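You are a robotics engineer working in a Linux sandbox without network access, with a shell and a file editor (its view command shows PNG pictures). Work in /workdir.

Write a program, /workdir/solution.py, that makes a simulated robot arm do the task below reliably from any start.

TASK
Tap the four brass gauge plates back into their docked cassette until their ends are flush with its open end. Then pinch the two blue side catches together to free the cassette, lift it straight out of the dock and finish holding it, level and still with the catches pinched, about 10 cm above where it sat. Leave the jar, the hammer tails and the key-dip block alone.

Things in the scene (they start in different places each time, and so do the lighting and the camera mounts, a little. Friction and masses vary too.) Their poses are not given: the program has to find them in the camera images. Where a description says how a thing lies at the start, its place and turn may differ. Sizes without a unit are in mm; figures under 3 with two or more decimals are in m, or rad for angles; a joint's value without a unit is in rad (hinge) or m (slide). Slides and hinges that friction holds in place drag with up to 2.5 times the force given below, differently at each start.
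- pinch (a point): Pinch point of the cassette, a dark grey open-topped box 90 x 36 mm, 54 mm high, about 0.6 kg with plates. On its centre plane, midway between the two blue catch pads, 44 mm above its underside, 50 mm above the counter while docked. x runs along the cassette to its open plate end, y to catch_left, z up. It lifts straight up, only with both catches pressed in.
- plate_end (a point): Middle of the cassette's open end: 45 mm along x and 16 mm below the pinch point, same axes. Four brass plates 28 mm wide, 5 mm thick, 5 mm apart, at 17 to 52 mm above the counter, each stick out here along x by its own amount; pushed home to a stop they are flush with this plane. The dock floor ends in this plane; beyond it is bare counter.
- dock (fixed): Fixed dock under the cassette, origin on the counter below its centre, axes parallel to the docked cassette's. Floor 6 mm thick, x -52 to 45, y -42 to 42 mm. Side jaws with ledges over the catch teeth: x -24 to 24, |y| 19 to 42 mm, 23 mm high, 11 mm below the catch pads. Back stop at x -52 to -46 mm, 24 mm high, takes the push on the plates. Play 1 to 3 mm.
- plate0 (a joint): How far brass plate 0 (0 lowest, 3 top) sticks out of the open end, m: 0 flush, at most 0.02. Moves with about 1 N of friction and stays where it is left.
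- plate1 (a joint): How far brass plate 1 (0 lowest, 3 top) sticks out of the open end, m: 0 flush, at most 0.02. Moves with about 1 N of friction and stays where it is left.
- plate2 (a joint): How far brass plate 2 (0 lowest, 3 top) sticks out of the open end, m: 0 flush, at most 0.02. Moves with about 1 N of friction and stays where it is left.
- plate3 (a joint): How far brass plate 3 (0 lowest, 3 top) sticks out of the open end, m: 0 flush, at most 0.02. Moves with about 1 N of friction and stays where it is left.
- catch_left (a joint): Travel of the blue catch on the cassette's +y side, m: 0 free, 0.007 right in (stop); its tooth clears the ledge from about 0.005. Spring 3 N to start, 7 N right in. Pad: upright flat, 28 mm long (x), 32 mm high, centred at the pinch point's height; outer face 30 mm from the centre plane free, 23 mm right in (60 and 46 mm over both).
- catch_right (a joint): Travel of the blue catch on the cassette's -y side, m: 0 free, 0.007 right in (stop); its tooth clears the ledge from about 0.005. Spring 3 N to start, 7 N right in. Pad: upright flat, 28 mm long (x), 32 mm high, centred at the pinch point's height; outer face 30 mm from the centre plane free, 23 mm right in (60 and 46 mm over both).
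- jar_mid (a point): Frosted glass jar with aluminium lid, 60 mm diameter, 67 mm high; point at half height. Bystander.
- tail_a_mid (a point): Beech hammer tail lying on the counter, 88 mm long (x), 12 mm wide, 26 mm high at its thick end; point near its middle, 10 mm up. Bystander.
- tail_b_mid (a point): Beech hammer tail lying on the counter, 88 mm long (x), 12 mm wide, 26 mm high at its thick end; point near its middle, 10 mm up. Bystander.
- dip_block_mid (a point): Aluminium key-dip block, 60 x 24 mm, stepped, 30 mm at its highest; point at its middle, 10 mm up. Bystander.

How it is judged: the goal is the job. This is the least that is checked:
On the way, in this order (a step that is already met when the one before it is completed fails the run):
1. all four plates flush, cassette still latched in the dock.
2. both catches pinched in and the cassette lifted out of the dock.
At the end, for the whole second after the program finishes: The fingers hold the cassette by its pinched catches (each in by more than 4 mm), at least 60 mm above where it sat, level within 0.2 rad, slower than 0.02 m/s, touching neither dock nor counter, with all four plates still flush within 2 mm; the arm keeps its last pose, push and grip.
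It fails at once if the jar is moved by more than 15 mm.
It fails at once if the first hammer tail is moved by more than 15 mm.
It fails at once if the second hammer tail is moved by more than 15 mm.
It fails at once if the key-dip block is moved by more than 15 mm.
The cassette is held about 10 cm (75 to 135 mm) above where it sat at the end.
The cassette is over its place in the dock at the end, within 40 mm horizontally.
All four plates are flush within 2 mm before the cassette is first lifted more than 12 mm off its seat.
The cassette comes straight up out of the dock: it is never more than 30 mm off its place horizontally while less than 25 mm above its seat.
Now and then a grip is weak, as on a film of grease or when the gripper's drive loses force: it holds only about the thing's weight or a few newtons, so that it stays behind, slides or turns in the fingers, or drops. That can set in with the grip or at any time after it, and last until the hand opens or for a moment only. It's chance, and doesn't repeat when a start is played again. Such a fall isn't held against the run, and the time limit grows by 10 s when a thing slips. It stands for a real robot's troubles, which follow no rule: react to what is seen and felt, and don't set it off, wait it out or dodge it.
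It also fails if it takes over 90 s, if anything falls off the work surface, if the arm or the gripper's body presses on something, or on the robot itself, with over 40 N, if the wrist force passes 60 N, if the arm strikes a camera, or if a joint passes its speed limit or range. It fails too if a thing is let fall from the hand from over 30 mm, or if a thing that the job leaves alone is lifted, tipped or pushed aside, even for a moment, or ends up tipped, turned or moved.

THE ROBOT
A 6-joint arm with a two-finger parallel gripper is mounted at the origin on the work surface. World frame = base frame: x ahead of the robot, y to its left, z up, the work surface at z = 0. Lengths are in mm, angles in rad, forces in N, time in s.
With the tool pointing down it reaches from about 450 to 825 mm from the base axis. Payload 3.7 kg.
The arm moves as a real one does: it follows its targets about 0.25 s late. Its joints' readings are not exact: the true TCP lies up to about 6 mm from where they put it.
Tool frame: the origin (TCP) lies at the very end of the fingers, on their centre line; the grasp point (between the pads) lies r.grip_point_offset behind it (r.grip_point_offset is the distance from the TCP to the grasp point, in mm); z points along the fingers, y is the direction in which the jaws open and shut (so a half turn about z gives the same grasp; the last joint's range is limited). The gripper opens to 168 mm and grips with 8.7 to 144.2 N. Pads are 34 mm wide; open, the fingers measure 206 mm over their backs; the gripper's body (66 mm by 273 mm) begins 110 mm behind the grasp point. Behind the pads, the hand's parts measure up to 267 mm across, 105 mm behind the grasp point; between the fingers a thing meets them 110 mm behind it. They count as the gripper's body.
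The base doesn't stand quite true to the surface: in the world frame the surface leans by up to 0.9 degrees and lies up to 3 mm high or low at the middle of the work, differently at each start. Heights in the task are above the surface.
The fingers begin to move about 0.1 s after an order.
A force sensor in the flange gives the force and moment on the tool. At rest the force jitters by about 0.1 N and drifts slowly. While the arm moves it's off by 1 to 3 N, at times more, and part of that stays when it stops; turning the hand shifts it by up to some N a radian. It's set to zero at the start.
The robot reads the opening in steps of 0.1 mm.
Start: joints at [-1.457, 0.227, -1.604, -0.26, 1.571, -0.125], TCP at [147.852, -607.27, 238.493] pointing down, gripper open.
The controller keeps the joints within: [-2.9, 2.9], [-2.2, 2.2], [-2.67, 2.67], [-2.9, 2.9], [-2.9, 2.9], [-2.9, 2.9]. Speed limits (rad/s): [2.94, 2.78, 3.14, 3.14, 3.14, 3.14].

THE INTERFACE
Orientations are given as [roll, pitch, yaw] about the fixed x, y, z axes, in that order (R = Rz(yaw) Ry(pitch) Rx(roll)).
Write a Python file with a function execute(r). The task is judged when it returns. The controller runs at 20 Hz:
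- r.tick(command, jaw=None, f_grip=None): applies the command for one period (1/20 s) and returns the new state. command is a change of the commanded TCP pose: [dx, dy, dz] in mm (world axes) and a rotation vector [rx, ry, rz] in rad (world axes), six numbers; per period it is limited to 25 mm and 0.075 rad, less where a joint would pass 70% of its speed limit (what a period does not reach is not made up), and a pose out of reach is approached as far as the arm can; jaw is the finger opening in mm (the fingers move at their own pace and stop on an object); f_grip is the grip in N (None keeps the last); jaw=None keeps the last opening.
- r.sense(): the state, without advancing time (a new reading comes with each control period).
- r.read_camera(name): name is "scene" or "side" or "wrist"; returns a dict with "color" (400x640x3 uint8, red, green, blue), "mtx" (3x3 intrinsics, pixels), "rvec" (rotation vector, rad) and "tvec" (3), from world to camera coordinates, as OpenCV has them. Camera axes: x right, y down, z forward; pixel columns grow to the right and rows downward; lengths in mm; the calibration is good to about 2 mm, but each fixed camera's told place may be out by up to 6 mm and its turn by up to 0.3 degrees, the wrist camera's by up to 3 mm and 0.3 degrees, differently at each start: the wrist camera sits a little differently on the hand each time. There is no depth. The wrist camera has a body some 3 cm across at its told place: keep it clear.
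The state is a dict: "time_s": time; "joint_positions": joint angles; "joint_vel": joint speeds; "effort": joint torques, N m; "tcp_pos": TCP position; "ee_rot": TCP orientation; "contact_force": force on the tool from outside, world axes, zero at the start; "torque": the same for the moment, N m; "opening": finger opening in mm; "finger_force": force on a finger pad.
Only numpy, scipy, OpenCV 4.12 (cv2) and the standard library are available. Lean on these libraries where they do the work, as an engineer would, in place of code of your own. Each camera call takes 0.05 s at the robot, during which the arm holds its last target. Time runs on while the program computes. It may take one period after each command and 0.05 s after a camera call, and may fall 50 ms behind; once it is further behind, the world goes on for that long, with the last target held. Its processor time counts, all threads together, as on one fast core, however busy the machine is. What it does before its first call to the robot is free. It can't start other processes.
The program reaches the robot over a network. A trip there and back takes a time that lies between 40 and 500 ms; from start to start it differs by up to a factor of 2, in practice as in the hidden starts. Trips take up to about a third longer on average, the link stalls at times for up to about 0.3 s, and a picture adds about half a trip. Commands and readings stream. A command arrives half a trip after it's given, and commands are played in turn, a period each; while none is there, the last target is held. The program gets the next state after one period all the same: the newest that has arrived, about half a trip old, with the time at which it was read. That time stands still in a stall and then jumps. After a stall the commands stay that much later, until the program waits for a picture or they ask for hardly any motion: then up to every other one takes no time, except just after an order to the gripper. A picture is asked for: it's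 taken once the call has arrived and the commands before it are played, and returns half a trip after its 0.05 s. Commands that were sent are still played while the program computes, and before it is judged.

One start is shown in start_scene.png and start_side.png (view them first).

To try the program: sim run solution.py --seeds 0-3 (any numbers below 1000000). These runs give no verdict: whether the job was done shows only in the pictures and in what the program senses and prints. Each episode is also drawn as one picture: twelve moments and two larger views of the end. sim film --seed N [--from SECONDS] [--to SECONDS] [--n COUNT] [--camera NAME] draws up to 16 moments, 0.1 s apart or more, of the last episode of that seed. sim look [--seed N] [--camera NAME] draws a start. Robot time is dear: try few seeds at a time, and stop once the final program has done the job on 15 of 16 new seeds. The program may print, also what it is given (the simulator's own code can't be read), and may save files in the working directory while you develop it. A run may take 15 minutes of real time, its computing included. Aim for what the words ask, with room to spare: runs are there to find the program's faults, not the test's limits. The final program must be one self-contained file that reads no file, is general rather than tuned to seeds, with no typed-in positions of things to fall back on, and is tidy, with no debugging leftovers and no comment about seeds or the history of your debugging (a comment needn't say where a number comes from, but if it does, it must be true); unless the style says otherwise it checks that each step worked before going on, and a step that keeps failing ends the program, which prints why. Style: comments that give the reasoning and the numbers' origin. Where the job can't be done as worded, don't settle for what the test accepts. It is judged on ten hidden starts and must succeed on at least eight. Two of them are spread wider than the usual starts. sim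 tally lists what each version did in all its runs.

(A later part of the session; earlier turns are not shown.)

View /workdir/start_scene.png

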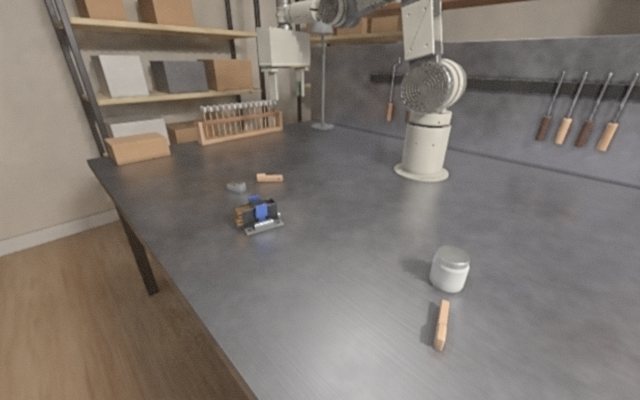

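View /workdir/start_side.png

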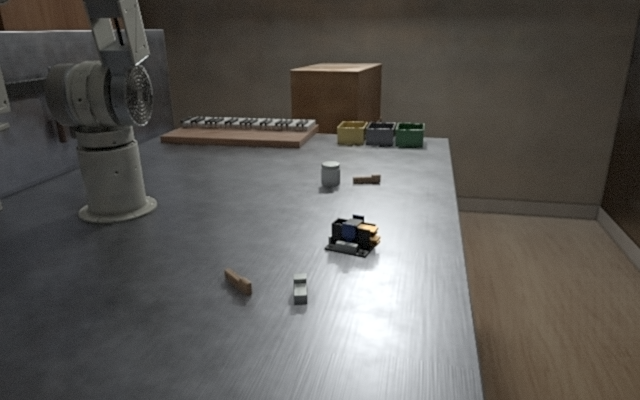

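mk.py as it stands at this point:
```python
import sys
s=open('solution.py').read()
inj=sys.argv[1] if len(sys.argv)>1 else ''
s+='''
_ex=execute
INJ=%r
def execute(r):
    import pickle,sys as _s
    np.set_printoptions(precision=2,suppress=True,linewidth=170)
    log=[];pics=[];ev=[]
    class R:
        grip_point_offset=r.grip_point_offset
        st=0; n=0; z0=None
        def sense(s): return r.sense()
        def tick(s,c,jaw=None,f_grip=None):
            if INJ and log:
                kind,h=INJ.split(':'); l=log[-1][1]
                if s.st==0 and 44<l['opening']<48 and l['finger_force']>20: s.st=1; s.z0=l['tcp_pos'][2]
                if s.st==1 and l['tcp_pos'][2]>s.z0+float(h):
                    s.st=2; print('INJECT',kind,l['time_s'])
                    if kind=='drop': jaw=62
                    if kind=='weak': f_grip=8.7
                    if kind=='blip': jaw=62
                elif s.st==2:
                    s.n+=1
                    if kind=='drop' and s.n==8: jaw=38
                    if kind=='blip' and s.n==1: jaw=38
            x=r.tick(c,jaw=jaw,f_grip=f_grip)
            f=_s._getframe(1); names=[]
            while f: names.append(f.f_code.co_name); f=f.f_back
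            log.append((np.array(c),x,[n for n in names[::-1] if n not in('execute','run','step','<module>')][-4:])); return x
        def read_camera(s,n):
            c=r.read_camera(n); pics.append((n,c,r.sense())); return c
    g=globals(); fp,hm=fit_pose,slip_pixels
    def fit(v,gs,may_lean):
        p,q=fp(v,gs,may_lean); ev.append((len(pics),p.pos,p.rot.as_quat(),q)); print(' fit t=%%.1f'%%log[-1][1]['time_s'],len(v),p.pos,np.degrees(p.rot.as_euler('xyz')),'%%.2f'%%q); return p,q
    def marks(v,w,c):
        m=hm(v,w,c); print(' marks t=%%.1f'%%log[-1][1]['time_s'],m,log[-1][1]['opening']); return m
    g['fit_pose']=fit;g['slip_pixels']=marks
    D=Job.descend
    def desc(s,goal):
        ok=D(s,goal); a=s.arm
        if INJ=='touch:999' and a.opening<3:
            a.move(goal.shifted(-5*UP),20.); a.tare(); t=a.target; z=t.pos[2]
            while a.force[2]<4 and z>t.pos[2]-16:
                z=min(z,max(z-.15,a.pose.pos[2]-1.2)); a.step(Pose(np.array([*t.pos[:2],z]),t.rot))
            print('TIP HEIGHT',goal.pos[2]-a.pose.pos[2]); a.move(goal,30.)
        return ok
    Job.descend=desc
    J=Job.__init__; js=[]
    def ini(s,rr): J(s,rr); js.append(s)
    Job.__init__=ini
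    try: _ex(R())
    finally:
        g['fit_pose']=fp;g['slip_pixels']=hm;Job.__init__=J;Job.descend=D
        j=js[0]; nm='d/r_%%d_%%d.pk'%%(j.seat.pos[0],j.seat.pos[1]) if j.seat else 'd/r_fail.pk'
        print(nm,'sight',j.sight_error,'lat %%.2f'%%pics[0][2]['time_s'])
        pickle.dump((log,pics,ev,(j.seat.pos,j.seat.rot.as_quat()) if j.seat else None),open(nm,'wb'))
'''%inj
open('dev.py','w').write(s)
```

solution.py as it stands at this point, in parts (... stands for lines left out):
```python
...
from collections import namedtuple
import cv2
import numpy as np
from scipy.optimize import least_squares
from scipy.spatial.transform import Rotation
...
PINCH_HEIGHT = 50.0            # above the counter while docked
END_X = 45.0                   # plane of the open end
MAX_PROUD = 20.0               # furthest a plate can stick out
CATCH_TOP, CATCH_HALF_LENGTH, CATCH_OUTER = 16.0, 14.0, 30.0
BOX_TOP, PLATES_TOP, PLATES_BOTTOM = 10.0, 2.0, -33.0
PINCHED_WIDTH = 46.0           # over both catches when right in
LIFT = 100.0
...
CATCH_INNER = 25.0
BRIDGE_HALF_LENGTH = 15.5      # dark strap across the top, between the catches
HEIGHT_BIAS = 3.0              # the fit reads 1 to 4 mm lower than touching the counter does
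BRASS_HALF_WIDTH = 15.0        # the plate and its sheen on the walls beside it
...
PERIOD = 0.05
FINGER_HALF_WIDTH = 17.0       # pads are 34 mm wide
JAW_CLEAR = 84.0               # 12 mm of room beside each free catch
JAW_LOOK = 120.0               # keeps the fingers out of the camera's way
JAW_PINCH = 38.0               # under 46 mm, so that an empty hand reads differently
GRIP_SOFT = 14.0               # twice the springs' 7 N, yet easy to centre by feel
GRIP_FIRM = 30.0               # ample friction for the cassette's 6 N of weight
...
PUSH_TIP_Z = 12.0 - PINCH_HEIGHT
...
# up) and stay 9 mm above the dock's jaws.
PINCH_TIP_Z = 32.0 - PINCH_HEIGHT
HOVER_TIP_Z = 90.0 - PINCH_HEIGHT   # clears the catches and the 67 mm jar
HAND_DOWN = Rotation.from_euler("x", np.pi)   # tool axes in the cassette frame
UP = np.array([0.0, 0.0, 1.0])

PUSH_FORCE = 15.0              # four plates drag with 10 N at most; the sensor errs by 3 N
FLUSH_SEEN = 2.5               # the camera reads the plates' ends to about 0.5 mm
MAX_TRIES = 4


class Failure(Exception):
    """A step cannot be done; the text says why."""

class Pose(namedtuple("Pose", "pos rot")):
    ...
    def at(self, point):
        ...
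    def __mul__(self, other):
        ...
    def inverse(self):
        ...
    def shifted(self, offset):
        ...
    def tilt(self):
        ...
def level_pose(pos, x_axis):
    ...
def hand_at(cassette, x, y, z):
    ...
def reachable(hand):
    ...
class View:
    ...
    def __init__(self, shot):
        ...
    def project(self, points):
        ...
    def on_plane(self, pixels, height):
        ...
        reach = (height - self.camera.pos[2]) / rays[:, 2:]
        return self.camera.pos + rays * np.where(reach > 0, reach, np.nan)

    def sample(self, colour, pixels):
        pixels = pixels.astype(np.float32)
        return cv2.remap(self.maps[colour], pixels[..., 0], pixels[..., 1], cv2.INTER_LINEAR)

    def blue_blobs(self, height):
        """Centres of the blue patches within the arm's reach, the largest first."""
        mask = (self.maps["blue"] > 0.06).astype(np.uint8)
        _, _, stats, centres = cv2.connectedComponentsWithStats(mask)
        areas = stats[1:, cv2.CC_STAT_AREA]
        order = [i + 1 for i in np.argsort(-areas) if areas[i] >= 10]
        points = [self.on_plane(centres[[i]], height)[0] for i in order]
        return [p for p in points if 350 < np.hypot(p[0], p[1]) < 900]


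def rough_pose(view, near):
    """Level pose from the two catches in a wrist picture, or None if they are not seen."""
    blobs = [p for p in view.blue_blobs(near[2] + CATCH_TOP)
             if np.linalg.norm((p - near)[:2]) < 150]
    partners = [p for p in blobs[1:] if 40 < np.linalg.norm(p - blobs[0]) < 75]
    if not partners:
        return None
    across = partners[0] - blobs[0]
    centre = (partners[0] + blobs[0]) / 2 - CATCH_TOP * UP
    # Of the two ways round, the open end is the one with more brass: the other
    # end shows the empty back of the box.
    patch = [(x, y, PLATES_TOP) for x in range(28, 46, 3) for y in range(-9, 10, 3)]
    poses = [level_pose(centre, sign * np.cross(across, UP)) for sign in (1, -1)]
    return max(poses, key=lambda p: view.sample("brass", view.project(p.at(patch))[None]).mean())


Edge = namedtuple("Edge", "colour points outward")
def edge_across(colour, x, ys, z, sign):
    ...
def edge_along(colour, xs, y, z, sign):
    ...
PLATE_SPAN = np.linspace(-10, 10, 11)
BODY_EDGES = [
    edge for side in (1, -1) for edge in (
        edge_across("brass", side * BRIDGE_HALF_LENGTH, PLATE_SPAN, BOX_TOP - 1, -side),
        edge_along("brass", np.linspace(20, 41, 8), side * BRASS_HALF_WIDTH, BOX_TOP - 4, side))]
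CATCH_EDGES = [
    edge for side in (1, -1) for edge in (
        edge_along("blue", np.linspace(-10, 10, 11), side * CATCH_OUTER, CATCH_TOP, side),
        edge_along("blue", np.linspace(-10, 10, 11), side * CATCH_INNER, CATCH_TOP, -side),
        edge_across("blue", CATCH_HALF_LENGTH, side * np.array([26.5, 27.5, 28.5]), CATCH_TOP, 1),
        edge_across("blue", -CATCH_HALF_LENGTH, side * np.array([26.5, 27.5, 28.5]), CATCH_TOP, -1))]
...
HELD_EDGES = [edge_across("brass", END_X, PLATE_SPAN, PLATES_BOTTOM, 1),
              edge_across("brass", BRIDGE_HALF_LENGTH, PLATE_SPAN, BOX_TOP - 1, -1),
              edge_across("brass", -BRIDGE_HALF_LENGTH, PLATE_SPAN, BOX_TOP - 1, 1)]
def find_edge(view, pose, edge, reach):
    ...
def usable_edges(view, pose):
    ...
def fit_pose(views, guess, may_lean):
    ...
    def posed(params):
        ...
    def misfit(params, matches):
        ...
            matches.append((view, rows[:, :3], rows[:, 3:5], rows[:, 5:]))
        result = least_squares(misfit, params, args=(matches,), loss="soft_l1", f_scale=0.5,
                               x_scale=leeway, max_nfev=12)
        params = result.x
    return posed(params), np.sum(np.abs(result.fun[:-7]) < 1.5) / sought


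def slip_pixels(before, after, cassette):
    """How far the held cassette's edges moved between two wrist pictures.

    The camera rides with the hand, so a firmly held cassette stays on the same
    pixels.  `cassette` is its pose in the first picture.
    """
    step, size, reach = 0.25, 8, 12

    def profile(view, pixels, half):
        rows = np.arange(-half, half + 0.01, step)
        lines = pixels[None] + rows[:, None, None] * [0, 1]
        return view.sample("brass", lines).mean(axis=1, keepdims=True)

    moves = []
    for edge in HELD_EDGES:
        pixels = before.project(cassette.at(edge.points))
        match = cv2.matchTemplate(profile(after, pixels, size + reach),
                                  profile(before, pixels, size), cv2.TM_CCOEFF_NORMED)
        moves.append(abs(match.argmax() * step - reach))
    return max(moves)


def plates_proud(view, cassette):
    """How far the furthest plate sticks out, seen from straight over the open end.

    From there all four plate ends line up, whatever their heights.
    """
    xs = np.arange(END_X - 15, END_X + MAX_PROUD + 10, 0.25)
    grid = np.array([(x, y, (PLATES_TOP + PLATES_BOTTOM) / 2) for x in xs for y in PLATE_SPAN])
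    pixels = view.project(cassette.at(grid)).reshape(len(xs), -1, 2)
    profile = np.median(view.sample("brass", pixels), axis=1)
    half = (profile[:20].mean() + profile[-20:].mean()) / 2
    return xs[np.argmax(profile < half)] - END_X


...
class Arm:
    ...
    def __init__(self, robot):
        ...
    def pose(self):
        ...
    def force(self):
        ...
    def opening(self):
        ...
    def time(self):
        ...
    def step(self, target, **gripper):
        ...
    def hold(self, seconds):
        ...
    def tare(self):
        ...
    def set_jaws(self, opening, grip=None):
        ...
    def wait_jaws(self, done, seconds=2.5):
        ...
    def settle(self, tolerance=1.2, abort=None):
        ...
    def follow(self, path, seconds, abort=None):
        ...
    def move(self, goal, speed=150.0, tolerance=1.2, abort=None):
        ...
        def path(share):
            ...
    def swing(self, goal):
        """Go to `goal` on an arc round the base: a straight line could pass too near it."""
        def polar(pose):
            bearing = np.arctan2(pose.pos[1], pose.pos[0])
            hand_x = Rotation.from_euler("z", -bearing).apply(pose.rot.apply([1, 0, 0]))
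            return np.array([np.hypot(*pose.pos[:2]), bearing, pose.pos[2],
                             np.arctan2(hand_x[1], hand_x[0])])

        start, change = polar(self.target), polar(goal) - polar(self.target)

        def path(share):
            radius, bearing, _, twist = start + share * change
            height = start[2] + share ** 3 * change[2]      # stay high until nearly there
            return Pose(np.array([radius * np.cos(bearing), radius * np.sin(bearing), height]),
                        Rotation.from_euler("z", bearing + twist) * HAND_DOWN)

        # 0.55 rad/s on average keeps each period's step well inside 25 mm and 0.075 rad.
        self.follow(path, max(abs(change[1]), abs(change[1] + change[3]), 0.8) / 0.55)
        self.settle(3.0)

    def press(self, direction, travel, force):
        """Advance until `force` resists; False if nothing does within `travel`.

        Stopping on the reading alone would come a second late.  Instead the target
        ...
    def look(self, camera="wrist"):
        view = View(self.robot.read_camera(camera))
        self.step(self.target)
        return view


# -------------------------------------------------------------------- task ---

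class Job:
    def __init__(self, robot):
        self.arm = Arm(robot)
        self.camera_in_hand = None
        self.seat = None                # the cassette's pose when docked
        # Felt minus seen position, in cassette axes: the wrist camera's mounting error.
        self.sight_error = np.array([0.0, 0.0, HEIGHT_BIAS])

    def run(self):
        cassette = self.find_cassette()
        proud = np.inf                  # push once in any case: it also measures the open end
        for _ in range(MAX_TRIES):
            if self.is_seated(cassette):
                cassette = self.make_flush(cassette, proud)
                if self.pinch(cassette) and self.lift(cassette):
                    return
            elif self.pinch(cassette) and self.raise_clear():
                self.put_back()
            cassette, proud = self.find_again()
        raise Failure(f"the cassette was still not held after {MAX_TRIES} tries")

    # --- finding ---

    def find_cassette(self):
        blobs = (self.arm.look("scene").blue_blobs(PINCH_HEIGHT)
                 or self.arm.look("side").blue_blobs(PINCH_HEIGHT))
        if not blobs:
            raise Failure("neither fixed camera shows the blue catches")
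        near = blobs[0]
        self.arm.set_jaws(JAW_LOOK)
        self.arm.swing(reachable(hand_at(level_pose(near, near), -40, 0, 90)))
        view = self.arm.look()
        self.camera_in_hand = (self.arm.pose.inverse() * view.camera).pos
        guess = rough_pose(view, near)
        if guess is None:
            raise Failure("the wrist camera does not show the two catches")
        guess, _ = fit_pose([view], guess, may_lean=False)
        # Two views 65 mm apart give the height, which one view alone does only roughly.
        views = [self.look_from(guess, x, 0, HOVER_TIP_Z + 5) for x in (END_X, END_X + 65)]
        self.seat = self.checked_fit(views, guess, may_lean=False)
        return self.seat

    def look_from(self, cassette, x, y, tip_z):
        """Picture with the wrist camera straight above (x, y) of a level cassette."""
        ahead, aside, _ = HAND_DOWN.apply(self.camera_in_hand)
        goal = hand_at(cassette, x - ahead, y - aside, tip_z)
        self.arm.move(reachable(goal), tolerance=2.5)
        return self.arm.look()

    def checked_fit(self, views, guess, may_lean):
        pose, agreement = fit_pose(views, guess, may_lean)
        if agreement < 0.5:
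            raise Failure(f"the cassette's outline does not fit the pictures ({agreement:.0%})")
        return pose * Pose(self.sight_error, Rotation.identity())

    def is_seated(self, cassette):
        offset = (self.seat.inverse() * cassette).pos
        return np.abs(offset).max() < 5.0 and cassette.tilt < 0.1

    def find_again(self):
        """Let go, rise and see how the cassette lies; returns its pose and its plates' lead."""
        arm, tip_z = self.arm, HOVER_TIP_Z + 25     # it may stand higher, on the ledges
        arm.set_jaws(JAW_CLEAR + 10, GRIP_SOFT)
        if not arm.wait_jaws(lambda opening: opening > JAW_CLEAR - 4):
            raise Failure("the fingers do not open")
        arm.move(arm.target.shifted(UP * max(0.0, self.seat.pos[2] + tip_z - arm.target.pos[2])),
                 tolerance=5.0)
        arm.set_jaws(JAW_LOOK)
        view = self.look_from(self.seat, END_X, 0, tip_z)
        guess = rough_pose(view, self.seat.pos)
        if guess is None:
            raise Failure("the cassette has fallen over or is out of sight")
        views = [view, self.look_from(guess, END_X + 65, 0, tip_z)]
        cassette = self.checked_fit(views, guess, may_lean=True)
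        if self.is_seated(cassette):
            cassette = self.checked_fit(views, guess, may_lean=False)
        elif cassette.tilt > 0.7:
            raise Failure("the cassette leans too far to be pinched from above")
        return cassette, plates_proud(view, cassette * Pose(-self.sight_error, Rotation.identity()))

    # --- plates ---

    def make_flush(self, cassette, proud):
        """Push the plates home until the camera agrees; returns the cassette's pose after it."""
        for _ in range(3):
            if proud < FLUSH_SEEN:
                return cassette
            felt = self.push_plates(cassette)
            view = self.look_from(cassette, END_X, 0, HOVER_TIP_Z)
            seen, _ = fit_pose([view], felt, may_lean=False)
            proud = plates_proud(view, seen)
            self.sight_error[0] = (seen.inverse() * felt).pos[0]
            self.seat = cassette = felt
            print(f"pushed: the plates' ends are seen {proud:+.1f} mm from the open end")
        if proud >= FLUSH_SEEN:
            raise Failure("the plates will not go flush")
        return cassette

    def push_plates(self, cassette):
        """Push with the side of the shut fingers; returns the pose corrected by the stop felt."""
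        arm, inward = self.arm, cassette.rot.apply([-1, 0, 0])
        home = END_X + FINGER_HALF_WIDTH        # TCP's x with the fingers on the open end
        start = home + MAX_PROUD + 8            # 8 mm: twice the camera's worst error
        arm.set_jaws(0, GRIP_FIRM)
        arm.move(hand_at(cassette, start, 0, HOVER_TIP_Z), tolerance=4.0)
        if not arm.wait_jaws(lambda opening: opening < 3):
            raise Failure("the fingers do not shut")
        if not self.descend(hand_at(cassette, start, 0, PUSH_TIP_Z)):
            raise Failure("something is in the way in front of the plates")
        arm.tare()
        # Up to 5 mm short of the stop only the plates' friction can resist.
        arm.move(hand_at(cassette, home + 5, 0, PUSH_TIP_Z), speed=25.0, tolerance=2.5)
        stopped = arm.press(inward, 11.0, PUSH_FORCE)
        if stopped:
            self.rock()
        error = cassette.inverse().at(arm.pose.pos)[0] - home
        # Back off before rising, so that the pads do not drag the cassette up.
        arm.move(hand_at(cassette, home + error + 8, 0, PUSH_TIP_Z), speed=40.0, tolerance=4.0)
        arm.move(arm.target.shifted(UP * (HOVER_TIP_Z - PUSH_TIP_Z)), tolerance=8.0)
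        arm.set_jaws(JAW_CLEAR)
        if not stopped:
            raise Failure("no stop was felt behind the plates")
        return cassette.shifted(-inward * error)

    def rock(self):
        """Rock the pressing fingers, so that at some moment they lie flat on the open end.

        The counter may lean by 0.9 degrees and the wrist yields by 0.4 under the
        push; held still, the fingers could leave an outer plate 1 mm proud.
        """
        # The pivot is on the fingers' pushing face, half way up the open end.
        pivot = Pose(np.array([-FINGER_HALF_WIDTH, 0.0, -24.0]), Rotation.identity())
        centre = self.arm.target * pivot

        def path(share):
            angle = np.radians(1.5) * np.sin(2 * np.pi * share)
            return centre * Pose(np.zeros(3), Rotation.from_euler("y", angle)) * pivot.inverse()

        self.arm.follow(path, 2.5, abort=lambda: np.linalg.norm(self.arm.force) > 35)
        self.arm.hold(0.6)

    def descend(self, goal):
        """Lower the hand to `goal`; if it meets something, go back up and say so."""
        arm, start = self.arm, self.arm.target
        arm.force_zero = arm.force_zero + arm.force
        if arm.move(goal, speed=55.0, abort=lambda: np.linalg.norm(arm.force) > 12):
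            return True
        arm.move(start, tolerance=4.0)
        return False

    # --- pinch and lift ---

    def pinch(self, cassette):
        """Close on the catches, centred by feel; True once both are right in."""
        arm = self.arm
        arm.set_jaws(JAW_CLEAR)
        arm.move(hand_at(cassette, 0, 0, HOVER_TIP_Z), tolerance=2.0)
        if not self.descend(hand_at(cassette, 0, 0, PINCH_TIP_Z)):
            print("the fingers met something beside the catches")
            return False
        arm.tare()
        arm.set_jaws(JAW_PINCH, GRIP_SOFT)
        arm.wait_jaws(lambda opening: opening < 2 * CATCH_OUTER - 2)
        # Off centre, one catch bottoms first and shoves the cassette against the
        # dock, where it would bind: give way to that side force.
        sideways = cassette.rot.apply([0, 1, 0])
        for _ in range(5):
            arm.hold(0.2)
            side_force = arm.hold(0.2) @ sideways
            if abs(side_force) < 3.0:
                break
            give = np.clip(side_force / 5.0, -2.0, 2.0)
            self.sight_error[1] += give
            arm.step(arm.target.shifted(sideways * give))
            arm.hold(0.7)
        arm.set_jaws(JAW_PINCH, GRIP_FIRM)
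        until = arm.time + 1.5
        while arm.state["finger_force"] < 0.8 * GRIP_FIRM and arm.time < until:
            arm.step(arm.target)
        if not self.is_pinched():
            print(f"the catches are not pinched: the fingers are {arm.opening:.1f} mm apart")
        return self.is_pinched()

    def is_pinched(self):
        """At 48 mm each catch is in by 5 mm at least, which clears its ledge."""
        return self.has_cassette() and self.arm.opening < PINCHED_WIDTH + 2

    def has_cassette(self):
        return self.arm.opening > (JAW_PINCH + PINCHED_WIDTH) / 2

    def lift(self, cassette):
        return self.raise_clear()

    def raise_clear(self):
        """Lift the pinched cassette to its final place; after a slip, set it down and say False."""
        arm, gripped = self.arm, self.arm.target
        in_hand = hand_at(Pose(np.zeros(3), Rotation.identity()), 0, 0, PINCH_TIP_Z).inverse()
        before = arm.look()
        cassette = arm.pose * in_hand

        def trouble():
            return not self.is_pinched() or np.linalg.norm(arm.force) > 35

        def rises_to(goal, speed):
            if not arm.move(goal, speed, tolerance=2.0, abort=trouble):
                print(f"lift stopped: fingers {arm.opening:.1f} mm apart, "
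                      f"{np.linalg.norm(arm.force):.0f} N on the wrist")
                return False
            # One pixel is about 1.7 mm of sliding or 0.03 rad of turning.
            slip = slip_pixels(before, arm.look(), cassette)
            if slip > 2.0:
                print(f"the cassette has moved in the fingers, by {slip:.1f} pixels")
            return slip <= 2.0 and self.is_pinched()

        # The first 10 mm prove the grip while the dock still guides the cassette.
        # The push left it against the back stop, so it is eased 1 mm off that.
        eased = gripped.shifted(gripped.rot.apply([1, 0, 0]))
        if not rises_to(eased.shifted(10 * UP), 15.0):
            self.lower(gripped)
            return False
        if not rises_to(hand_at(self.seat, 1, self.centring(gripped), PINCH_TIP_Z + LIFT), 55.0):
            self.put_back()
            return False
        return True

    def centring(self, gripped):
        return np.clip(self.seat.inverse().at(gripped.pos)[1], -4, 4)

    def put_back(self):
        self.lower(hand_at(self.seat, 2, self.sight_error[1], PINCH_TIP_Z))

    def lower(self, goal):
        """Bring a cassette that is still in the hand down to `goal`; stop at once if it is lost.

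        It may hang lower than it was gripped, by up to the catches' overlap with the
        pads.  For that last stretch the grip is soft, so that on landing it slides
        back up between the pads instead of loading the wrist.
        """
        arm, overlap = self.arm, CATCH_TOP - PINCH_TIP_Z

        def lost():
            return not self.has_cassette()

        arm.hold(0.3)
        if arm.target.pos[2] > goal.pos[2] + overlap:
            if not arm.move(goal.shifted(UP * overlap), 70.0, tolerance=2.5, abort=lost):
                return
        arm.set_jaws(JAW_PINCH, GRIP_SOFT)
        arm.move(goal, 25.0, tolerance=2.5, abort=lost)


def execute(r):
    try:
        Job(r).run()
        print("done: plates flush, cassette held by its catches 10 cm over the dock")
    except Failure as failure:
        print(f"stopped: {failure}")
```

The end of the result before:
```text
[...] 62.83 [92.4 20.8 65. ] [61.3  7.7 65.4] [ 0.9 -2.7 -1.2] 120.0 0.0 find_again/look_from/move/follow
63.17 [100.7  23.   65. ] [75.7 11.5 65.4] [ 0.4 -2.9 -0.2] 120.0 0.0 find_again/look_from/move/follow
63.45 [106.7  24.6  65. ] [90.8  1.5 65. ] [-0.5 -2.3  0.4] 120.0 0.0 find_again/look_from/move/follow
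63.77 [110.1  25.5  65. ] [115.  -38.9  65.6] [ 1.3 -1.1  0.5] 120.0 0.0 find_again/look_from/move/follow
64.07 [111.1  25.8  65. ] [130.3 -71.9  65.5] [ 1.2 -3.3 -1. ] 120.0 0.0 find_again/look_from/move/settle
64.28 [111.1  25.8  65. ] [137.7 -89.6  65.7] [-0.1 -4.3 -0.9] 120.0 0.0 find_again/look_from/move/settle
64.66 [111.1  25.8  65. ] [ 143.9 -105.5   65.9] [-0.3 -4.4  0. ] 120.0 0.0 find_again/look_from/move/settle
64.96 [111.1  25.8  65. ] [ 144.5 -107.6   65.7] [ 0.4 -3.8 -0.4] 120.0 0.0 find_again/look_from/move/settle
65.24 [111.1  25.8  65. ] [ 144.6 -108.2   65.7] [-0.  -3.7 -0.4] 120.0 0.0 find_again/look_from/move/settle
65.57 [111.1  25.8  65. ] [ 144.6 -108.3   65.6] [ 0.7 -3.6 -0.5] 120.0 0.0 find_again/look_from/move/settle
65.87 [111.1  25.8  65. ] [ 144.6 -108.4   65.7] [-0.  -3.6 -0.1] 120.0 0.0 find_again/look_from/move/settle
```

```bash
cd /workdir; for s in $(seq 34 57); do sim look --seed $s --camera scene; done >/dev/null;  for s in $(seq 34 45); do sim look --seed $s --camera side; done >/dev/null; cat > t5.py <<'E'
import pickle,numpy as np,cv2
from solution import *
log,pics,_,_=pickle.load(open('d/r_fail.pk','rb'))
shots=[pics[0][1],pics[1][1]]
for i in list(range(1,7))+list(range(8,68)):
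    shots.append(dict(pics[0 if i<56 else 1][1],color=cv2.imread(f'pics/look_{i}.png')[...,::-1].copy()))
T=[]
for k,s in enumerate(shots):
    v=View(s); m=cv2.GaussianBlur(v.maps['blue'],(0,0),1.0); m=m-cv2.blur(m,(41,41))
    uv=np.mgrid[:400,:640][::-1].reshape(2,-1).T; P=v.on_plane(uv,50); r=np.hypot(P[:,0],P[:,1]); ok=((r>350)&(r<850)&(P[:,0]>0)).reshape(400,640)
    m=m*ok; y,x=np.unravel_index(m.argmax(),m.shape); a=m.max(); m2=m.copy(); m2[max(0,y-30):y+30,max(0,x-30):x+30]=0
    print(k,'%.3f %.3f'%(a,m2.max()),P[y*640+x].round(),end=' | ' if k%3<2 else '\n')
    T.append(cv2.resize(cv2.getRectSubPix(s['color'][...,::-1].copy(),(70,70),(float(x),float(y))),(140,140)))
T+=[T[0]*0]*(-len(T)%10)
cv2.imwrite('m.png',np.vstack([np.hstack(T[i:i+10]) for i in range(0,len(T),10)]))
E
python3 t5.py
```

View /workdir/m.png

```text
0 0.072 0.031 [493. 180.  50.] | 1 0.033 0.028 [455. 714.  50.] | 2 0.138 0.031 [ 522. -143.   50.]
3 0.112 0.044 [567. 214.  50.] | 4 0.155 0.028 [516. -65.  50.] | 5 0.138 0.040 [354. -38.  50.]
6 0.138 0.037 [537.  99.  50.] | 7 0.150 0.037 [534. 176.  50.] | 8 0.140 0.030 [ 442. -232.   50.]
9 0.160 0.027 [ 459. -121.   50.] | 10 0.137 0.036 [579.  17.  50.] | 11 0.137 0.022 [588. -28.  50.]
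12 0.101 0.032 [470. -46.  50.] | 13 0.153 0.031 [516. -23.  50.] | 14 0.096 0.037 [440.  65.  50.]
15 0.146 0.030 [602. -54.  50.] | 16 0.146 0.021 [471.  88.  50.] | 17 0.138 0.045 [550. 158.  50.]
18 0.118 0.024 [527.  42.  50.] | 19 0.136 0.031 [ 500. -105.   50.] | 20 0.123 0.023 [ 493. -134.   50.]
21 0.135 0.026 [591. -14.  50.] | 22 0.134 0.021 [552. -96.  50.] | 23 0.134 0.025 [ 357. -215.   50.]
24 0.137 0.024 [620.  26.  50.] | 25 0.144 0.029 [657. -90.  50.] | 26 0.123 0.024 [595. 200.  50.]
27 0.147 0.026 [620. -22.  50.] | 28 0.141 0.031 [ 464. -100.   50.] | 29 0.139 0.022 [587. -55.  50.]
30 0.127 0.031 [477.  12.  50.] | 31 0.130 0.024 [578.  97.  50.] | 32 0.131 0.027 [376.  52.  50.]
33 0.089 0.037 [426.  -7.  50.] | 34 0.148 0.039 [636. -49.  50.] | 35 0.123 0.034 [504.   2.  50.]
36 0.081 0.032 [ 389. -138.   50.] | 37 0.088 0.029 [411.  11.  50.] | 38 0.116 0.032 [479. -23.  50.]
39 0.104 0.032 [448.   3.  50.] | 40 0.166 0.049 [ 491. -119.   50.] | 41 0.123 0.027 [ 447. -133.   50.]
42 0.080 0.036 [470.  50.  50.] | 43 0.149 0.021 [660.   4.  50.] | 44 0.166 0.043 [ 587. -218.   50.]
45 0.130 0.030 [562.  94.  50.] | 46 0.070 0.026 [600. 140.  50.] | 47 0.111 0.037 [558.  24.  50.]
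48 0.145 0.034 [610.   6.  50.] | 49 0.150 0.029 [413.   8.  50.] | 50 0.124 0.040 [531.  89.  50.]
51 0.086 0.023 [493.  54.  50.] | 52 0.107 0.021 [383. -72.  50.] | 53 0.136 0.030 [623.  67.  50.]
54 0.089 0.029 [421. -76.  50.] | 55 0.147 0.025 [605.  44.  50.] | 56 0.041 0.029 [448. 112.  50.]
57 0.096 0.055 [444.  31.  50.] | 58 0.067 0.053 [624. -98.  50.] | 59 0.059 0.033 [527.  -1.  50.]
60 0.093 0.043 [453. -10.  50.] | 61 0.052 0.040 [441. -20.  50.] | 62 0.072 0.040 [479. -25.  50.]
63 0.060 0.040 [468.  75.  50.] | 64 0.098 0.047 [ 555. -125.   50.] | 65 0.091 0.053 [ 489. -168.   50.]
66 0.039 0.025 [443. 154.  50.] | 67 0.077 0.034 [651.   0.  50.] |
```

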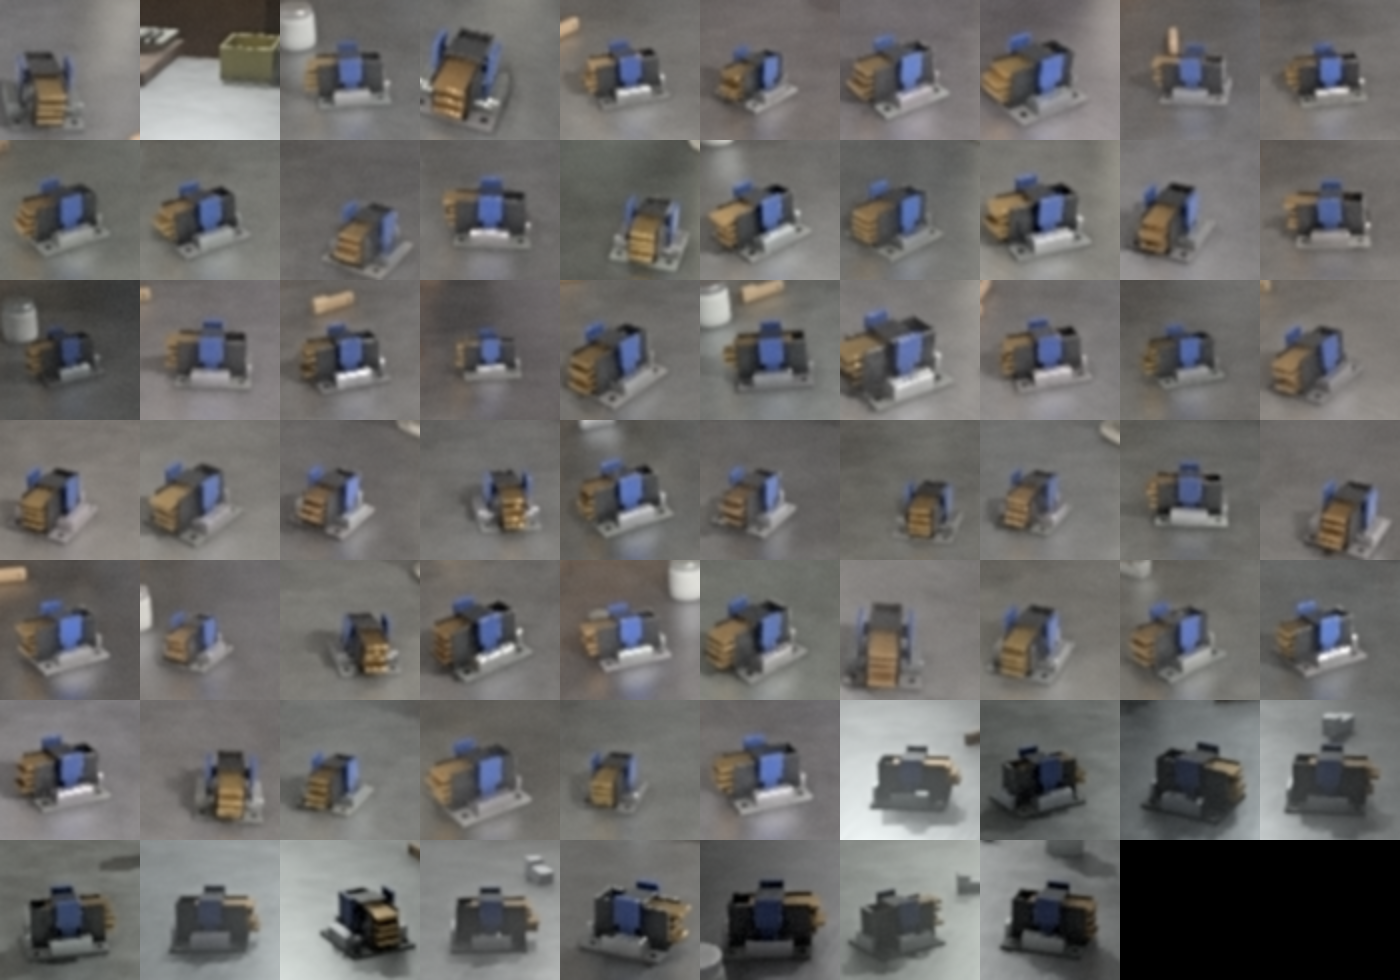

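```bash
cd /workdir; python3 - <<'E'
s=open('solution.py').read()
def rep(a,b):
    global s
    assert a in s,a
    s=s.replace(a,b)
def between(a,b,new):
    global s
    i=s.index(a); j=s.index(b,i) if b else len(s)
    s=s[:i]+new+s[j:]
between("    def blue_blobs","def rough_pose",'''    def blue_blobs(self, height):
        """Centres of the bluest patches within the arm's reach, the largest first.

        Glare can wash the catches out and lamps tint the counter, so blue is judged
        against its surroundings and against the bluest spot, not by a fixed level.
        """
        blue = cv2.GaussianBlur(self.maps["blue"], (0, 0), 1.0)
        blue -= cv2.blur(blue, (41, 41))
        rows, columns = np.nonzero(blue > 0.025)
        points = self.on_plane(np.c_[columns, rows], height)
        radius = np.hypot(points[:, 0], points[:, 1])
        strength = blue[rows, columns] * ((radius > 300) & (radius < 850) & (points[:, 0] > 0))
        strong = strength > 0.4 * strength.max(initial=0.0)
        mask = np.zeros(blue.shape, np.uint8)
        mask[rows[strong], columns[strong]] = 1
        _, _, stats, centres = cv2.connectedComponentsWithStats(mask)
        order = 1 + np.argsort(-stats[1:, cv2.CC_STAT_AREA])
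        return [self.on_plane(centres[[i]], height)[0] for i in order]


''')
rep('''    blobs = [p for p in view.blue_blobs(near[2] + CATCH_TOP)
             if np.linalg.norm((p - near)[:2]) < 150]
''','''    blobs = view.blue_blobs(height + CATCH_TOP)
''')
rep("def rough_pose(view, near):","def rough_pose(view, height):")
between("def slip_pixels","def plates_proud",'''def slip_between(before, after, cassette):
    """How far the held cassette slid down and turned nose-down between two wrist pictures.

    The camera rides with the hand, so a firmly held cassette stays on the same
    pixels; `cassette` is its pose in the first picture.  Flat pads leave it free to
    slide and to turn about the jaws' axis only.  Each pair of the two is scored by
    how well the edges' colour profiles match at the rows it would move them to.
    """
    step, size, reach = 0.25, 7, 30         # pixel rows

    def profile(view, pixels, half):
        rows = np.arange(-half, half + 0.01, step)
        lines = pixels[None] + rows[:, None, None] * [0, 1]
        return view.sample("brass", lines).mean(axis=1, keepdims=True)

    slides, turns = (grid.ravel() for grid in np.meshgrid(np.arange(-3, 32, 0.5),
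                                                          np.arange(-0.5, 0.5, 0.01)))
    turned = Rotation.from_euler("y", turns[:, None])
    shifts, score = np.arange(-reach, reach + 0.01, step), 0.0
    for edge in HELD_EDGES:
        pixels = before.project(cassette.at(edge.points))
        match = cv2.matchTemplate(profile(after, pixels, size + reach),
                                  profile(before, pixels, size), cv2.TM_CCOEFF_NORMED)
        moved = turned.apply(edge.points.mean(axis=0)) - slides[:, None] * UP
        rows = before.project(cassette.at(moved))[:, 1] - pixels[:, 1].mean()
        score = score + np.interp(rows, shifts, match.ravel(), left=-1.0, right=-1.0)
    best = np.argmax(score)
    return Slip(slides[best], turns[best])


''')
rep('''def slip_between''','''class Slip(namedtuple("Slip", "slide turn")):
    def beyond(self, other):
        """Does it differ from `other` by more than the measurement's noise?"""
        return abs(self.slide - other.slide) > 2.5 or abs(self.turn - other.turn) > 0.06

    @property
    def pose(self):
        return Pose(-self.slide * UP, Rotation.from_euler("y", self.turn))


NO_SLIP = Slip(0.0, 0.0)


def slip_between''')
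rep('''        # 0.55 rad/s on average keeps each period's step well inside 25 mm and 0.075 rad.
        self.follow(path, max(abs(change[1]), abs(change[1] + change[3]), 0.8) / 0.55)
''','''        # The peak speed is pi/2 times the mean: 260 mm/s peaks at 20 of the 25 mm
        # allowed per period, and what a period cuts off would never be made up.
        arc = np.hypot(change[1] * max(start[0], start[0] + change[0]), change[0])
        self.follow(path, max(arc / 260.0, abs(change[1] + change[3]) / 0.6, 1.5))
''')
between("class Job:",None,'''class Job:
    """Cassette poses are kept as the wrist camera sees them; `hand_for` turns them into targets."""

    def __init__(self, robot):
        self.arm = Arm(robot)
        self.camera_in_hand = None
        self.seat = None                # the cassette's pose when docked
        # Felt minus seen position, in cassette axes.  This is mostly the wrist camera's
        # mounting error: x is learnt from the push, y from the pinch.
        self.sight_error = np.array([0.0, 0.0, HEIGHT_BIAS])

    def run(self):
        self.seat = cassette = self.find_cassette()
        proud = np.inf                  # the first push is always made
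        for _ in range(MAX_TRIES):
            if self.is_seated(cassette):
                cassette = self.make_flush(cassette, proud)
                if self.pinch(cassette) and self.lift(cassette, LIFT):
                    return
            elif self.pinch(cassette) and self.lift(cassette, CLEAR_OF_DOCK):
                # A fall can shake the plates out, and only the dock can take the push.
                self.set_down(self.seat, NO_SLIP)
            cassette, proud = self.find_again()
        raise Failure(f"the cassette was still not held after {MAX_TRIES} tries")

    def hand_for(self, cassette, x, y, z):
        return hand_at(cassette, *(self.sight_error + [x, y, z]))

    # --- finding ---

    def find_cassette(self):
        """Go where a fixed camera sees blue, and measure the cassette from close above."""
        arm = self.arm
        arm.set_jaws(JAW_LOOK)
        for camera in ("scene", "side"):
            blobs = arm.look(camera).blue_blobs(PINCH_HEIGHT)
            if not blobs:
                continue
            # 40 mm short of the spot, the fingers and the hand's body hide nothing of it.
            arm.swing(reachable(hand_at(level_pose(blobs[0], blobs[0]), -40, 0, 90)))
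            view = arm.look()
            self.camera_in_hand = (arm.pose.inverse() * view.camera).pos
            guess = rough_pose(view, PINCH_HEIGHT)
            if guess is None:
                continue
            guess, _ = fit_pose([view], guess, may_lean=False)
            cassette, agreement = fit_pose(self.two_views(guess, HOVER_TIP_Z + 5), guess, may_lean=False)
            if agreement > GOOD_FIT:
                return cassette
        raise Failure("the cameras do not show the cassette")

    def two_views(self, cassette, tip_z):
        """Pictures 65 mm apart give the height, which one alone does only roughly."""
        return [self.look_from(cassette, x, tip_z) for x in (END_X, END_X + 65)]

    def look_from(self, cassette, x, tip_z):
        """Picture with the wrist camera straight above a point of a level cassette's x axis."""
        ahead, aside, _ = HAND_DOWN.apply(self.camera_in_hand)
        self.arm.move(reachable(hand_at(cassette, x - ahead, -aside, tip_z)), tolerance=2.5)
        return self.arm.look()

    def is_seated(self, cassette):
        """Resting on the ledges or the back stop, it stands some 10 mm too high."""
        return np.abs((self.seat.inverse() * cassette).pos).max() < 5.0 and cassette.tilt < 0.01

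    def find_again(self):
        """Let go, rise and see how the cassette lies; returns its pose and how proud its plates are."""
        arm, tip_z = self.arm, HOVER_TIP_Z + 25     # it may stand higher than when docked
        arm.set_jaws(JAW_CLEAR + 10, GRIP_SOFT)
        if not arm.wait_jaws(lambda opening: opening > JAW_CLEAR - 4):
            raise Failure("the fingers do not open")
        rise = max(0.0, self.seat.pos[2] + tip_z - arm.target.pos[2])
        arm.move(arm.target.shifted(rise * UP), tolerance=8.0)
        arm.set_jaws(JAW_LOOK)
        views = self.two_views(self.seat, tip_z)
        guess = rough_pose(views[0], self.seat.pos[2])
        if guess is not None:
            cassette, agreement = fit_pose(views, guess, may_lean=False)
            if agreement > GOOD_FIT and self.is_seated(cassette):
                return cassette, plates_proud(views[0], cassette)
            cassette, agreement = fit_pose(views, cassette, may_lean=True)
            if agreement > GOOD_FIT and (self.seat.rot.inv() * cassette.rot).magnitude() < 1.0:
                print("the cassette has come to rest out of its seat")
                return cassette, np.inf
        raise Failure("the cassette has fallen and lies where it cannot be pinched from above")

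    # --- plates ---

    def make_flush(self, cassette, proud):
        """Push the plates home until the camera agrees; returns the cassette's pose after it."""
        for _ in range(2):
            if proud < FLUSH_SEEN:
                return cassette
            felt = self.push_plates(cassette)
            view = self.look_from(cassette, END_X, HOVER_TIP_Z)
            seen, agreement = fit_pose([view], cassette, may_lean=False)
            if agreement < GOOD_FIT:
                raise Failure("the cassette is not where it was before the push")
            proud = plates_proud(view, seen)
            print(f"pushed: the plates' ends are seen {proud:+.1f} mm from the open end")
            # The push slid the cassette through its play, onto the back stop.
            self.seat = cassette = Pose(np.append(seen.pos[:2], cassette.pos[2]), cassette.rot)
            self.sight_error[0] = cassette.inverse().at(felt)[0]
        if proud > 2 * FLUSH_SEEN:
            raise Failure("the plates will not go flush")
        return cassette

    def push_plates(self, cassette):
        """Push with the side of the shut fingers; returns the pinch point as the stop gives it."""
        arm, inward = self.arm, cassette.rot.apply([-1, 0, 0])
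        home = END_X + FINGER_HALF_WIDTH        # TCP's x with the fingers on the open end
        start = home + MAX_PROUD + 8            # 8 mm: twice the camera's worst error
        arm.set_jaws(0, GRIP_FIRM)
        arm.move(self.hand_for(cassette, start, 0, HOVER_TIP_Z), tolerance=4.0)
        if not arm.wait_jaws(lambda opening: opening < 3):
            raise Failure("the fingers do not shut")
        if not self.descend(self.hand_for(cassette, start, 0, PUSH_TIP_Z)):
            raise Failure("something is in the way in front of the plates")
        arm.tare()
        # Up to 4 mm short of the stop only the plates' friction should resist.
        arm.move(self.hand_for(cassette, home + 4, 0, PUSH_TIP_Z), speed=25.0, tolerance=2.5,
                 abort=lambda: np.linalg.norm(arm.force) > PUSH_FORCE)
        stopped = arm.press(inward, 12.0, PUSH_FORCE)
        if stopped:
            self.rock()
        felt = arm.pose.pos + inward * home
        # Back off before rising, so that the pads do not drag the cassette up.
        arm.move(arm.target.shifted(-11 * inward), speed=40.0, tolerance=4.0)
        arm.move(arm.target.shifted(UP * (HOVER_TIP_Z - PUSH_TIP_Z)), tolerance=8.0)
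        arm.set_jaws(JAW_CLEAR)
        if not stopped:
            raise Failure("no stop was felt behind the plates")
        return felt

    def rock(self):
        """Rock the pressing fingers, so that at some moment they lie flat on the open end.

        The counter may lean by 0.9 degrees and the wrist yields by 0.4 under the
        push; held still, the fingers could leave an outer plate 1 mm proud.
        """
        # The pivot is on the fingers' pushing face, half way up the open end.
        pivot = Pose(np.array([-FINGER_HALF_WIDTH, 0.0, -24.0]), Rotation.identity())
        centre = self.arm.target * pivot

        def path(share):
            angle = np.radians(1.5) * np.sin(2 * np.pi * share)
            return centre * Pose(np.zeros(3), Rotation.from_euler("y", angle)) * pivot.inverse()

        self.arm.follow(path, 2.5, abort=lambda: np.linalg.norm(self.arm.force) > 35)
        self.arm.hold(0.6)

    def descend(self, goal):
        """Lower the hand to `goal`; if it meets something, go back up and return False."""
        arm, start = self.arm, self.arm.target
        arm.tare()
        if arm.move(goal, speed=55.0, tolerance=1.5, abort=lambda: np.linalg.norm(arm.force) > 12):
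            return True
        arm.move(start, tolerance=4.0)
        return False

    # --- pinch and lift ---

    def pinch(self, cassette):
        """Close on the catches, centred by feel; True once both are right in."""
        arm = self.arm
        arm.set_jaws(JAW_CLEAR)
        arm.move(self.hand_for(cassette, 0, 0, HOVER_TIP_Z), tolerance=2.5)
        if not self.descend(self.hand_for(cassette, 0, 0, PINCH_TIP_Z)):
            print("the fingers met something beside the catches")
            return False
        arm.tare()
        arm.set_jaws(JAW_PINCH, GRIP_SOFT)
        arm.wait_jaws(lambda opening: opening < 2 * CATCH_OUTER - 2)
        # Off centre, one catch bottoms first and shoves the cassette against the dock,
        # where it would bind.  Give way to that force, at some 5 N per mm.
        sideways = cassette.rot.apply([0, 1, 0])
        for _ in range(4):
            arm.hold(0.2)
            side_force = arm.hold(0.2) @ sideways
            if abs(side_force) < 3.0:
                break
            give = np.clip(side_force / 5.0, -2.0, 2.0)
            self.sight_error[1] += give
            arm.step(arm.target.shifted(sideways * give))
            arm.hold(0.7)
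        arm.set_jaws(JAW_PINCH, GRIP_FIRM)
        until = arm.time + 1.5
        while arm.state["finger_force"] < 0.8 * GRIP_FIRM and arm.time < until:
            arm.step(arm.target)
        if not self.is_pinched():
            print(f"the catches are not pinched: the fingers are {arm.opening:.1f} mm apart")
        return self.is_pinched()

    def is_pinched(self):
        """At 48 mm each catch is in by 5 mm at least, which clears its ledge."""
        return self.has_cassette() and self.arm.opening < PINCHED_WIDTH + 2

    def has_cassette(self):
        return self.arm.opening > (JAW_PINCH + PINCHED_WIDTH) / 2

    def lift(self, cassette, height):
        """Raise the pinched cassette straight up and level; if that fails, set it down again."""
        arm = self.arm
        before = arm.look()

        def trouble():
            return not self.is_pinched() or np.linalg.norm(arm.force) > 35

        def rise_to(goal, speed, slip):
            """Returns whether the hand got there with its grip, and the slip seen last."""
            if not arm.move(self.holding(goal, slip), speed, tolerance=2.0, abort=trouble):
                print(f"lift stopped: fingers {arm.opening:.1f} mm apart, "
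                      f"{np.linalg.norm(arm.force):.0f} N on the wrist")
                return False, slip
            now = slip_between(before, arm.look(), cassette)
            if now.beyond(slip):
                print(f"the cassette has slid {now.slide:.0f} mm and turned {now.turn:.2f} rad")
            return self.is_pinched() and not now.beyond(slip), now

        # The first 10 mm prove the grip while the dock still guides the cassette.
        # The push left it against the back stop, so it is eased 1 mm off that.
        eased = cassette.shifted(cassette.rot.apply([1, 0, 0]))
        held, slip = rise_to(eased.shifted(10 * UP), 15.0, NO_SLIP)
        if not held:
            self.lower(self.holding(cassette, NO_SLIP), 10.0)
            return False
        top = Pose(np.append(eased.pos[:2], self.seat.pos[2] + height), self.seat.rot)
        held, slip = rise_to(top, 55.0, NO_SLIP)
        if not held:
            self.set_down(self.seat, slip)
        return held

    def holding(self, cassette, slip):
        """Hand pose that puts the held cassette, slipped as it is, at the given pose."""
        return self.hand_for(cassette * slip.pose.inverse(), 0, 0, PINCH_TIP_Z)

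    def set_down(self, seat, slip):
        """Return the held cassette to the dock, 1.5 mm (half the play) off the back stop."""
        goal = self.holding(seat.shifted(seat.rot.apply([1.5, 0, 0])), Slip(0.0, slip.turn))
        self.lower(goal, CATCH_TOP - PINCH_TIP_Z)

    def lower(self, goal, soft_from):
        """Bring the hand down to `goal`; stop at once if the cassette is lost.

        It may hang lower than it was gripped, by up to `soft_from`.  For that last
        stretch the grip is soft, so that on landing the cassette slides back up
        between the pads instead of loading the wrist.
        """
        arm = self.arm

        def lost():
            return not self.has_cassette()

        if arm.target.pos[2] > goal.pos[2] + soft_from + 3:
            if not arm.move(goal.shifted(UP * soft_from), 70.0, tolerance=4.0, abort=lost):
                return
        arm.set_jaws(JAW_PINCH, GRIP_SOFT)
        arm.move(goal, 25.0, tolerance=3.0, abort=lost)


def execute(r):
    try:
        Job(r).run()
        print("done: plates flush, cassette held by its catches 10 cm over the dock")
    except Failure as failure:
        print(f"stopped: {failure}")
''')
between("FLUSH_SEEN =","MAX_TRIES",'''FLUSH_SEEN = 1.5               # flush plates read 0 to 1 mm proud in the wrist camera
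GOOD_FIT = 0.6                 # share of edge points that agree; a clear view gives 0.9
CLEAR_OF_DOCK = 45.0           # lift that takes the underside well over the 24 mm back stop
''')
open('solution.py','w').write(s)
m=open('mk.py').read()
m=m.replace("slip_pixels","slip_between").replace("if kind=='blip': jaw=62","if kind[:4]=='blip': jaw=62").replace("if kind=='blip' and s.n==1","if kind[:4]=='blip' and s.n==int(kind[4:])").replace("log[-1][1]['time_s'],m,","log[-1][1]['time_s'],np.array(m),")
open('mk.py','w').write(m)
E
python3 mk.py; sim run dev.py --seeds 7-12
```

```text
seed 7: ran (40.8 s)
  peaks (forces smoothed over 0.04 s; joint_speed as a share of its limit): {'wrist_N': 27.7, 'joint_speed': 0.24}
  printed:
     fit t=5.4 1 [597.94   9.59  46.52] [  0.    -0.   -30.87] 1.00
     fit t=10.2 2 [597.69  11.07  47.21] [  0.    -0.   -30.61] 0.93
     fit t=27.6 1 [596.5   11.48  48.36] [  0.    -0.   -30.36] 0.98
    pushed: the plates' ends are seen +1.0 mm from the open end
     marks t=36.1 [ 0.   -0.01] 44.449999999999996
     marks t=39.1 [ 0.5  -0.02] 44.449999999999996
    done: plates flush, cassette held by its catches 10 cm over the dock
    d/r_596_11.pk sight [0.49 0.   3.  ] lat 0.46
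seed 8: ran (37.0 s)
  peaks (forces smoothed over 0.04 s; joint_speed as a share of its limit): {'wrist_N': 20.86, 'joint_speed': 0.29}
  printed:
     fit t=5.8 1 [513.98 156.12  47.98] [ 0.    0.   40.14] 0.98
     fit t=9.7 2 [513.63 156.08  46.08] [ 0.   0.  40.5] 0.92
     fit t=25.4 1 [512.64 154.89  47.59] [ 0.    0.   40.59] 0.97
    pushed: the plates' ends are seen +0.2 mm from the open end
     marks t=32.6 [0. 0.] 44.577
     marks t=35.4 [0. 0.] 44.577
    done: plates flush, cassette held by its catches 10 cm over the dock
    d/r_512_154.pk sight [0.68 0.   3.  ] lat 0.39
seed 9: ran (37.54 s)
  peaks (forces smoothed over 0.04 s; joint_speed as a share of its limit): {'wrist_N': 24.23, 'joint_speed': 0.21}
  printed:
     fit t=4.3 1 [ 504.54 -157.91   48.67] [  0.     0.   -11.82] 0.94
     fit t=8.1 2 [ 504.2  -157.45   48.63] [  0.     0.   -11.89] 0.98
     fit t=23.5 1 [ 502.55 -157.43   47.8 ] [  0.     0.   -11.85] 1.00
    pushed: the plates' ends are seen +0.2 mm from the open end
     marks t=33.1 [ 0.   -0.01] 44.449999999999996
     marks t=35.9 [0. 0.] 44.449999999999996
    done: plates flush, cassette held by its catches 10 cm over the dock
    d/r_502_-157.pk sight [-0.79  2.08  3.  ] lat 0.35
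seed 10: ran (39.6 s)
  peaks (forces smoothed over 0.04 s; joint_speed as a share of its limit): {'wrist_N': 22.11, 'joint_speed': 0.24}
  printed:
     fit t=4.6 1 [ 526.58 -152.15   46.01] [  0.     0.   -48.35] 1.00
     fit t=9.4 2 [ 527.43 -151.27   44.93] [  0.     0.   -48.42] 0.90
     fit t=26.7 1 [ 526.85 -150.61   47.19] [  0.     0.   -48.52] 0.96
    pushed: the plates' ends are seen +0.0 mm from the open end
     marks t=34.9 [ 0.   -0.01] 44.577
     marks t=38.0 [ 0.5  -0.01] 44.577
    done: plates flush, cassette held by its catches 10 cm over the dock
    d/r_526_-150.pk sight [0.69 0.   3.  ] lat 0.47
seed 11: ran (41.53 s)
  peaks (forces smoothed over 0.04 s; joint_speed as a share of its limit): {'wrist_N': 24.5, 'joint_speed': 0.2}
  printed:
     fit t=4.8 1 [483.76 -90.28  47.67] [  0.     0.   -31.87] 1.00
     fit t=9.3 2 [482.07 -88.63  42.91] [  0.     0.   -31.31] 0.98
     fit t=26.3 1 [480.69 -88.11  40.89] [  0.     0.   -31.44] 0.97
    pushed: the plates' ends are seen +0.5 mm from the open end
     marks t=36.8 [ 0.5  -0.02] 44.577
     marks t=39.9 [1.   0.01] 44.577
    done: plates flush, cassette held by its catches 10 cm over the dock
    d/r_480_-88.pk sight [2.65 1.93 3.  ] lat 0.48
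seed 12: ran (40.36 s)
  peaks (forces smoothed over 0.04 s; joint_speed as a share of its limit): {'wrist_N': 27.6, 'joint_speed': 0.22}
  printed:
     fit t=5.3 1 [579.58 -20.55  53.63] [  0.     0.   -12.18] 0.99
     fit t=9.6 2 [578.84 -20.94  50.75] [  0.     0.   -12.67] 0.93
     fit t=27.0 1 [577.57 -20.52  50.77] [  0.     0.   -12.75] 0.96
    pushed: the plates' ends are seen +0.5 mm from the open end
     marks t=35.4 [ 0.5  -0.01] 44.323
     marks t=38.7 [ 0.5  -0.01] 44.323
    done: plates flush, cassette held by its catches 10 cm over the dock
    d/r_577_-20.pk sight [-0.71  0.    3.  ] lat 0.45
seed 7 drawn, picture: /workdir/pics/film_16_7.png
seed 8 drawn, picture: /workdir/pics/film_16_8.png
seed 9 drawn, picture: /workdir/pics/film_16_9.png
seed 10 drawn, picture: /workdir/pics/film_16_10.png
seed 11 drawn, picture: /workdir/pics/film_16_11.png
seed 12 drawn, picture: /workdir/pics/film_16_12.png
6 run
```

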